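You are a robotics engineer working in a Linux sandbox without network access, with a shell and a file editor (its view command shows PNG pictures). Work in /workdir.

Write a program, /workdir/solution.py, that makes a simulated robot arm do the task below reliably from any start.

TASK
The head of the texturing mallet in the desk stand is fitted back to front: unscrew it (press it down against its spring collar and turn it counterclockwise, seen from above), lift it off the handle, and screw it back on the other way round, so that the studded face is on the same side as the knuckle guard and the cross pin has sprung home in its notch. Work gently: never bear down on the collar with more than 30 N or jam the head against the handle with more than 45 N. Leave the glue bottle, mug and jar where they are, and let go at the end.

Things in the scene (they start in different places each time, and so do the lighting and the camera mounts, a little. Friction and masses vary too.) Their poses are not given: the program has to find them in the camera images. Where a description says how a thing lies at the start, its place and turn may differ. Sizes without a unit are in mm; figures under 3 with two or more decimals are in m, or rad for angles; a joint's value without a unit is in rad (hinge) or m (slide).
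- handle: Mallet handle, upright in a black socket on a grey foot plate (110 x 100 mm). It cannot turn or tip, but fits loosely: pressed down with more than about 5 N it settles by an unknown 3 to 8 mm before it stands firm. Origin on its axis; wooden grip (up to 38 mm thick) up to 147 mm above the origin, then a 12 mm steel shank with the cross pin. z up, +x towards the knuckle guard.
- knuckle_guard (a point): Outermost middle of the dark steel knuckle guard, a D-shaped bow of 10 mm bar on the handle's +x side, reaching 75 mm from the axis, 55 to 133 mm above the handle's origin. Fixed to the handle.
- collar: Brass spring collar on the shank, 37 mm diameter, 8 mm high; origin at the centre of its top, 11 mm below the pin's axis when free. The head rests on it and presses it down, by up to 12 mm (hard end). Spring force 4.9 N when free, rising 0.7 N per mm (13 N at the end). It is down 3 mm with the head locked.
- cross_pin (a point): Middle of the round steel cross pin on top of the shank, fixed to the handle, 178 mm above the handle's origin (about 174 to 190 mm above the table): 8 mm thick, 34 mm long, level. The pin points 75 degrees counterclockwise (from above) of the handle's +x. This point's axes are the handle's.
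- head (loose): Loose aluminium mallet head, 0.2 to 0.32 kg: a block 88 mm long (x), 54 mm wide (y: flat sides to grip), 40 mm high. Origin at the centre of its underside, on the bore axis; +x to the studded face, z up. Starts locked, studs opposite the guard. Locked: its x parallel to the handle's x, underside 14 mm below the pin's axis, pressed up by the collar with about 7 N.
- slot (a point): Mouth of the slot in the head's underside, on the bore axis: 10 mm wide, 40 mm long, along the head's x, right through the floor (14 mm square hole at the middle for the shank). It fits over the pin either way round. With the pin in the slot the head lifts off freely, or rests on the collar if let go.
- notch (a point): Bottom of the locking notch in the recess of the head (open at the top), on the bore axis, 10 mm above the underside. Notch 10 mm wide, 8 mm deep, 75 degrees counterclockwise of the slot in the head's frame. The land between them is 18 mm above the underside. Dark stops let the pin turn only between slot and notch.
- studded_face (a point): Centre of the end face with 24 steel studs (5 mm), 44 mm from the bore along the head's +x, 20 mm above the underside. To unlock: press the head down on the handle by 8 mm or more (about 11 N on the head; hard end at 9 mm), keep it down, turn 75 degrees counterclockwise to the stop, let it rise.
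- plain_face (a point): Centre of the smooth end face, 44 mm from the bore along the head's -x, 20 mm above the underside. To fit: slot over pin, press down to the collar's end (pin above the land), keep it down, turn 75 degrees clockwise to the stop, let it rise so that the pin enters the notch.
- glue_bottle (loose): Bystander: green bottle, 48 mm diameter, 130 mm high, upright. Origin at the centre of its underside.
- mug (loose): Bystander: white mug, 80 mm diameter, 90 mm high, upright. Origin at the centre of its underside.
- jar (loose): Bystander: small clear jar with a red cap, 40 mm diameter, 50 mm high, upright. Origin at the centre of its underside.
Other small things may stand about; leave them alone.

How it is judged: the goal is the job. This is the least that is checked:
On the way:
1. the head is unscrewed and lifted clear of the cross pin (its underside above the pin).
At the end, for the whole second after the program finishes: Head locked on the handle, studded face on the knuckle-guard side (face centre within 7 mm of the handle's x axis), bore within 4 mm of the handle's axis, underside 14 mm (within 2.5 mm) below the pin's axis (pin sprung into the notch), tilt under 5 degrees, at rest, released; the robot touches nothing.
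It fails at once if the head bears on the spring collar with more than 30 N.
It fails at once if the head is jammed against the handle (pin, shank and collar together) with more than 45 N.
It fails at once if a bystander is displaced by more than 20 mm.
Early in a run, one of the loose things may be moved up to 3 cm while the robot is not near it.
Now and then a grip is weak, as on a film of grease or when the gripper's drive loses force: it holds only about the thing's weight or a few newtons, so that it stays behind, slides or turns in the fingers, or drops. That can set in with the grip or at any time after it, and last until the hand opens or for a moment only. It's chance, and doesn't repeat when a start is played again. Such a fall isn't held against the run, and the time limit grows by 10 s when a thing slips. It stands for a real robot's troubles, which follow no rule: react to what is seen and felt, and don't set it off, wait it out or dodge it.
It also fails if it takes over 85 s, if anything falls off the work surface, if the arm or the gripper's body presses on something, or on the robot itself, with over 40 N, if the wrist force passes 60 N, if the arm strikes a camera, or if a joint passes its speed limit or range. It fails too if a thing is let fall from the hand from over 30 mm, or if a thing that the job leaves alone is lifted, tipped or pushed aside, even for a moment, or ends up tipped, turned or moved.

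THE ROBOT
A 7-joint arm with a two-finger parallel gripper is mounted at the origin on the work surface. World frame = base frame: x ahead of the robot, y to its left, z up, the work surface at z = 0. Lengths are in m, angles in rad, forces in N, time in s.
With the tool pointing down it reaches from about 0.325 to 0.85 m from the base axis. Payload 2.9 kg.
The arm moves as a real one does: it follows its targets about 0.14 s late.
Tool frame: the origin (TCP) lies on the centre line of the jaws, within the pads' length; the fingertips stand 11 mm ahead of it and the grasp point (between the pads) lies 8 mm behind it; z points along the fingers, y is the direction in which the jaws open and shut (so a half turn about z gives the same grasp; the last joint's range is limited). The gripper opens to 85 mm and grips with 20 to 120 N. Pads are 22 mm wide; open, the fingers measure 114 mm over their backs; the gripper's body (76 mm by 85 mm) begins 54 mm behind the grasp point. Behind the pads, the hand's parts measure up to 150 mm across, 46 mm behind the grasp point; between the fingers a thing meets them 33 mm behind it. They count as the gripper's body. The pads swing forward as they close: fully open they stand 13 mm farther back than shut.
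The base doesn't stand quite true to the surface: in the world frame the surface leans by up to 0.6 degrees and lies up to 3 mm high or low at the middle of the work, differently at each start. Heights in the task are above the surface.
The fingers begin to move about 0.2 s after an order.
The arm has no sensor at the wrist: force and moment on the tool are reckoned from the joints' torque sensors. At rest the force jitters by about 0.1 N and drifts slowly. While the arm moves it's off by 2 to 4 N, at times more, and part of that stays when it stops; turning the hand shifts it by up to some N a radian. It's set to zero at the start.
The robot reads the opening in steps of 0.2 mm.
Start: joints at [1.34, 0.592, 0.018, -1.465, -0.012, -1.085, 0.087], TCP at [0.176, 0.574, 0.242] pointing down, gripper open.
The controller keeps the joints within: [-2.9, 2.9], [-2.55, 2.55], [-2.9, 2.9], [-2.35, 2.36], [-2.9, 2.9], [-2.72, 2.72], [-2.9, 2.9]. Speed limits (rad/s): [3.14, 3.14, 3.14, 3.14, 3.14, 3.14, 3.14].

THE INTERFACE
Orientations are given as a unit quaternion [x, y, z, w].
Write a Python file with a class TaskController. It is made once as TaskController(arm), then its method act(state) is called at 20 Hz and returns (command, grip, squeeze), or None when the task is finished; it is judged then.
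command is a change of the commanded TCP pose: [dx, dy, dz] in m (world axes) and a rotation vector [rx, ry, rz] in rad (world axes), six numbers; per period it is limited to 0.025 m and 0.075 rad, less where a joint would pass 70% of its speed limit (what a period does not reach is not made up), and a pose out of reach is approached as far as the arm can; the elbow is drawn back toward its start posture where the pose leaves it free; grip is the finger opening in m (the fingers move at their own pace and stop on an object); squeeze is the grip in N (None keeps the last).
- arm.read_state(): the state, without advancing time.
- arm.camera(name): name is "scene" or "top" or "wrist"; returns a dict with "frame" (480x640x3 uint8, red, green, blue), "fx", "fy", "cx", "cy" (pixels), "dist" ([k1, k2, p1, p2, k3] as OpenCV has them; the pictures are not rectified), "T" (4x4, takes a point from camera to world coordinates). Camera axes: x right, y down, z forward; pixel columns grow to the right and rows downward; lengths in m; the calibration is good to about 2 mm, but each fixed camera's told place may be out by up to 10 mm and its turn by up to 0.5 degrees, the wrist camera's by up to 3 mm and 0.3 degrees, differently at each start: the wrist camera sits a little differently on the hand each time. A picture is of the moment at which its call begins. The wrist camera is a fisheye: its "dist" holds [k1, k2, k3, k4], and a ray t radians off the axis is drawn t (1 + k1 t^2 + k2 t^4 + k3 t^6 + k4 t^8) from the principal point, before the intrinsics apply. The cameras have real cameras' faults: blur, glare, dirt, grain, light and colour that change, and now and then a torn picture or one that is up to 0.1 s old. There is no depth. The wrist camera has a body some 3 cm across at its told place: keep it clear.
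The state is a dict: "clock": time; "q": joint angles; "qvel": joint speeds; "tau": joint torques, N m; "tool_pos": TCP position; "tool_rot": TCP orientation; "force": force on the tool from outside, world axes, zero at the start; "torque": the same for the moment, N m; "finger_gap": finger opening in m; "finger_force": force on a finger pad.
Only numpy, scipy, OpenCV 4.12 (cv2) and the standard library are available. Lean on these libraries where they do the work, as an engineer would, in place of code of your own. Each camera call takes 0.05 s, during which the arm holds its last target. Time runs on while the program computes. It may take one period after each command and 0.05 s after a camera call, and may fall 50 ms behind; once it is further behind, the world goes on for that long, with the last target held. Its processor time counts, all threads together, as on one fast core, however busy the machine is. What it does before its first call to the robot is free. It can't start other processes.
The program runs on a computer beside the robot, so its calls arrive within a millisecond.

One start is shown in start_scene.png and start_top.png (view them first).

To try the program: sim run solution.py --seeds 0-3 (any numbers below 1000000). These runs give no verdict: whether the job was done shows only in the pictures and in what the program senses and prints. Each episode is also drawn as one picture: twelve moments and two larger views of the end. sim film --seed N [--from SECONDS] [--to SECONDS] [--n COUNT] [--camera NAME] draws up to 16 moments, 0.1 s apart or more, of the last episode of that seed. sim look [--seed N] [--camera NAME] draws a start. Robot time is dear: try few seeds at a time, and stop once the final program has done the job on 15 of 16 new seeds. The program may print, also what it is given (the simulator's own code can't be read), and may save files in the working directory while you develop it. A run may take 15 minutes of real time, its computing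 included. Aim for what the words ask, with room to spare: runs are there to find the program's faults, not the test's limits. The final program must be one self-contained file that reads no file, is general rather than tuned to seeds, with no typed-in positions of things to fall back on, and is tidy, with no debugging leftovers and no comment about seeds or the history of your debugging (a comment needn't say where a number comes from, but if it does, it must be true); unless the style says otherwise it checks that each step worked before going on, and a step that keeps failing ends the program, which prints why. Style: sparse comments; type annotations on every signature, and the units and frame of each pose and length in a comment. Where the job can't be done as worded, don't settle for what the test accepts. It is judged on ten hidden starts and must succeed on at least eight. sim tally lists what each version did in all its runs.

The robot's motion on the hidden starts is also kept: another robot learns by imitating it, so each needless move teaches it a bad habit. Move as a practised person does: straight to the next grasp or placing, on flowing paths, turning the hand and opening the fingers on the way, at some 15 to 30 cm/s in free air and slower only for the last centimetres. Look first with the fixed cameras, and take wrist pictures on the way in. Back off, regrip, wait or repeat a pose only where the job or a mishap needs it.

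View /workdir/start_scene.png

View /workdir/start_top.png

```bash
cd /workdir; ls -la; sim --help; sim run --help; sim look --help; sim film --help; nproc; python3 -c "import matplotlib; print(matplotlib.__version__)"
```

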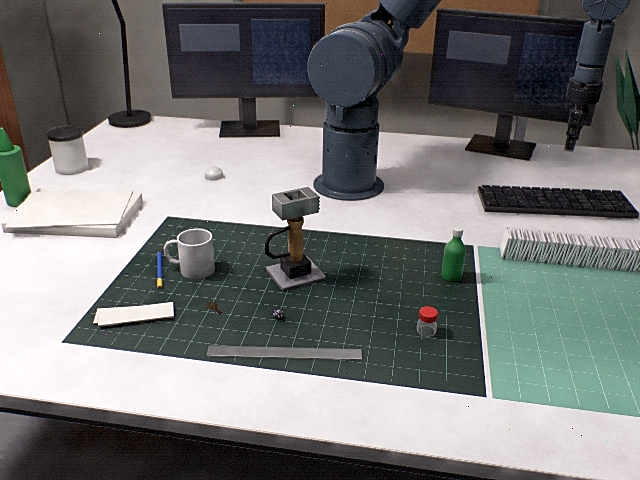

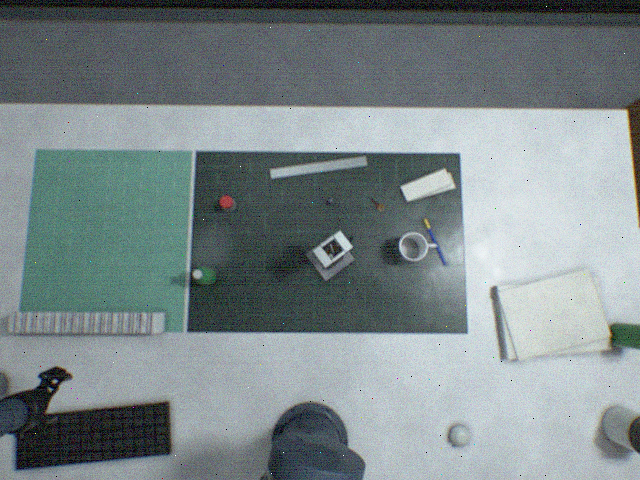

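```text
total 1212
drwxr-xr-x  3 agent agent   4096 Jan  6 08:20 .
drwxr-xr-x 23 root  root    4096 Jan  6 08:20 ..
drwxr-xr-x  2 agent agent   4096 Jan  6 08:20 pics
-rw-r--r--  1 agent agent 546325 Jan  1  1970 start_scene.png
-rw-r--r--  1 agent agent 677570 Jan  1  1970 start_top.png
usage: sim [-h] {run,look,film,tally} ...

positional arguments:
  {run,look,film,tally}

options:
  -h, --help            show this help message and exit
usage: sim run [-h] [--seeds SEEDS] [--film] program

positional arguments:
  program

options:
  -h, --help     show this help message and exit
  --seeds SEEDS
  --film
usage: sim look [-h] [--seed SEED] [--camera CAMERA]

options:
  -h, --help       show this help message and exit
  --seed SEED
  --camera CAMERA
usage: sim film [-h] [--seed SEED] [--from START] [--to STOP] [--n N]
                [--camera CAMERA]

options:
  -h, --help       show this help message and exit
  --seed SEED
  --from START
  --to STOP
  --n N
  --camera CAMERA
4
Traceback (most recent call last):
  File "<string>", line 1, in <module>
    import matplotlib; print(matplotlib.__version__)
    ^^^^^^^^^^^^^^^^^
ModuleNotFoundError: No module named 'matplotlib'
```

```bash
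cd /workdir; mkdir -p data; cat > probe0.py <<'E'
import numpy as np, pickle, os, time
class TaskController:
    def __init__(s, arm): s.arm=arm
    def act(s, st):
        d={n:s.arm.camera(n) for n in ('scene','top','wrist')}
        d['top2']=s.arm.camera('top'); d['scene2']=s.arm.camera('scene')
        d['st']=st
        k=len([f for f in os.listdir('/workdir/data') if f.startswith('start')])
        pickle.dump(d,open(f'/workdir/data/start{k}.pkl','wb'))
        np.set_printoptions(precision=4,suppress=True)
        if k<2:
            print(st)
            for n in ('scene','top','wrist'): print(n,{a:b for a,b in d[n].items() if a!='frame'})
        return None
E
sim run probe0.py --seeds 0-7; ls data pics; sim tally
```

```text
seed 0: ran (1.55 s)
  peaks (forces smoothed over 0.04 s; joint_speed as a share of its limit): {'wrist_N': 0.14, 'joint_speed': 0.0}
  printed:
    {'clock': 0.0, 'q': array([ 1.3396,  0.592 ,  0.02  , -1.4651, -0.0105, -1.0849,  0.0872]), 'qvel': array([-0.0057, -0.0008, -0.004 ,  0.0017, -0.0005,  0.0002, -0.0002]), 'tau': array([  -0.2716, -127.1056,   -7.1019,   39.7473,   -1.7881,   -0.0184,
              0.01  ]), 'tool_pos': array([0.1748, 0.5739, 0.2419]), 'tool_rot': array([ 0.8039,  0.5947, -0.0007, -0.0006]), 'force': array([0., 0., 0.]), 'torque': array([-0.0017, -0.0011, -0.0025]), 'finger_force': 0.0, 'finger_gap': 0.08543200000000001}
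    scene {'fx': 616.6666666666666, 'fy': 616.6666666666666, 'cx': 319.5, 'cy': 239.5, 'dist': array([0., 0., 0., 0., 0.]), 'T': array([[-0.1638,  0.507 , -0.8462,  1.6765],
           [ 0.9864,  0.0977, -0.1325,  0.1746],
           [ 0.0155, -0.8564, -0.5161,  0.8154],
           [ 0.    ,  0.    ,  0.    ,  1.    ]])}
    top {'fx': 429.12, 'fy': 429.12, 'cx': 319.39, 'cy': 237.935, 'dist': array([0., 0., 0., 0., 0.]), 'T': array([[-0.0102, -0.9862,  0.165 ,  0.383 ],
           [-0.9999,  0.0107,  0.0023, -0.0217],
           [-0.0041, -0.165 , -0.9863,  1.2595],
           [ 0.    ,  0.    ,  0.    ,  1.    ]])}
    wrist {'fx': 247.42800000000003, 'fy': 247.496, 'cx': 318.264, 'cy': 241.052, 'dist': array([-0.0237,  0.0026, -0.002 ,  0.0001]), 'T': array([[ 0.9562, -0.2758, -0.0977,  0.191 ],
           [-0.2926, -0.9033, -0.3136,  0.6575],
           [-0.0018,  0.3285, -0.9445,  0.3745],
           [ 0.    ,  0.    ,  0.    ,  1.    ]])}
seed 1: ran (1.55 s)
  peaks (forces smoothed over 0.04 s; joint_speed as a share of its limit): {'wrist_N': 0.69, 'joint_speed': 0.0}
seed 2: ran (1.55 s)
  peaks (forces smoothed over 0.04 s; joint_speed as a share of its limit): {'wrist_N': 0.15, 'joint_speed': 0.0}
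seed 3: ran (1.55 s)
  peaks (forces smoothed over 0.04 s; joint_speed as a share of its limit): {'wrist_N': 0.3, 'joint_speed': 0.0}
  printed:
    {'clock': 0.0, 'q': array([ 1.3394,  0.602 ,  0.0199, -1.4646, -0.0105, -1.0849,  0.0872]), 'qvel': array([-0.0074, -0.0038, -0.0075,  0.0032, -0.0023, -0.0018, -0.0002]), 'tau': array([  0.8748, -82.6381,  -7.0187,  39.1412,  -1.7459,  -0.0408,
             0.012 ]), 'tool_pos': array([0.1747, 0.5729, 0.2361]), 'tool_rot': array([ 0.804 ,  0.5946, -0.0043,  0.0025]), 'force': array([0., 0., 0.]), 'torque': array([-0.0017, -0.0023, -0.0035]), 'finger_force': 0.0, 'finger_gap': 0.08543200000000001}
    scene {'fx': 616.6666666666666, 'fy': 616.6666666666666, 'cx': 319.5, 'cy': 239.5, 'dist': array([0., 0., 0., 0., 0.]), 'T': array([[-0.1629,  0.5167, -0.8406,  1.687 ],
           [ 0.9866,  0.0793, -0.1424,  0.1717],
           [-0.0069, -0.8525, -0.5227,  0.8046],
           [ 0.    ,  0.    ,  0.    ,  1.    ]])}
    top {'fx': 429.12, 'fy': 429.12, 'cx': 319.39, 'cy': 237.935, 'dist': array([0., 0., 0., 0., 0.]), 'T': array([[ 0.0234, -0.9885,  0.1491,  0.3751],
           [-0.9997, -0.0221,  0.0108, -0.0078],
           [-0.0074, -0.1494, -0.9888,  1.2805],
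           [ 0.    ,  0.    ,  0.    ,  1.    ]])}
    wrist {'fx': 247.42800000000003, 'fy': 247.496, 'cx': 318.264, 'cy': 241.052, 'dist': array([-0.0237,  0.0026, -0.002 ,  0.0001]), 'T': array([[ 0.9562, -0.2752, -0.0998,  0.1912],
           [-0.2927, -0.9003, -0.3222,  0.6576],
           [-0.0012,  0.3373, -0.9414,  0.3679],
           [ 0.    ,  0.    ,  0.    ,  1.    ]])}
seed 4: ran (1.55 s)
  peaks (forces smoothed over 0.04 s; joint_speed as a share of its limit): {'wrist_N': 0.17, 'joint_speed': 0.0}
seed 5: ran (1.55 s)
  peaks (forces smoothed over 0.04 s; joint_speed as a share of its limit): {'wrist_N': 0.66, 'joint_speed': 0.0}
seed 6: ran (1.55 s)
  peaks (forces smoothed over 0.04 s; joint_speed as a share of its limit): {'wrist_N': 0.15, 'joint_speed': 0.0}
seed 7: ran (1.55 s)
  peaks (forces smoothed over 0.04 s; joint_speed as a share of its limit): {'wrist_N': 0.15, 'joint_speed': 0.0}
8 run
data:
start0.pkl
start1.pkl
start2.pkl
start3.pkl
start4.pkl
start5.pkl
start6.pkl
start7.pkl

pics:
version 1, probe0.py: 8 runs, on seeds 0-7; peak wrist force 1 N, highest fall 0 mm, largest shift of a thing to be left alone 0 mm
The program as it stands hasn't run.
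```

```bash
cd /workdir; cat > v0.py <<'E'
import pickle,cv2,numpy as np
D=[pickle.load(open(f'data/start{k}.pkl','rb')) for k in range(8)]
for n in ('scene','top'):
    im=np.vstack([np.hstack([D[r*3+c][n]['frame'] for c in range(3)]) for r in range(2)])
    cv2.imwrite(f'pics/{n}.png',im[...,::-1])
cv2.imwrite('pics/w.png',D[0]['wrist']['frame'][...,::-1])
from scipy.spatial.transform import Rotation as R
np.set_printoptions(precision=4,suppress=True)
for d in D[:3]:
    T=np.eye(4);T[:3,:3]=R.from_quat(d['st']['tool_rot']).as_matrix();T[:3,3]=d['st']['tool_pos']
    print(np.linalg.inv(T)@d['wrist']['T'])
E
python3 v0.py
```

View /workdir/pics/scene.png

View /workdir/pics/top.png

View /workdir/pics/w.png

```text
[[ 0.0001 -0.9447 -0.3279  0.0845]
 [ 1.      0.0001  0.0001 -0.0092]
 [-0.     -0.3279  0.9447 -0.1326]
 [ 0.      0.      0.      1.    ]]
[[-0.     -0.9447 -0.328   0.0845]
 [ 1.     -0.      0.     -0.0092]
 [-0.     -0.328   0.9447 -0.1326]
 [ 0.      0.      0.      1.    ]]
[[ 0.     -0.9446 -0.3282  0.0845]
 [ 1.     -0.      0.     -0.0092]
 [-0.     -0.3282  0.9446 -0.1325]
 [ 0.      0.      0.      1.    ]]
```

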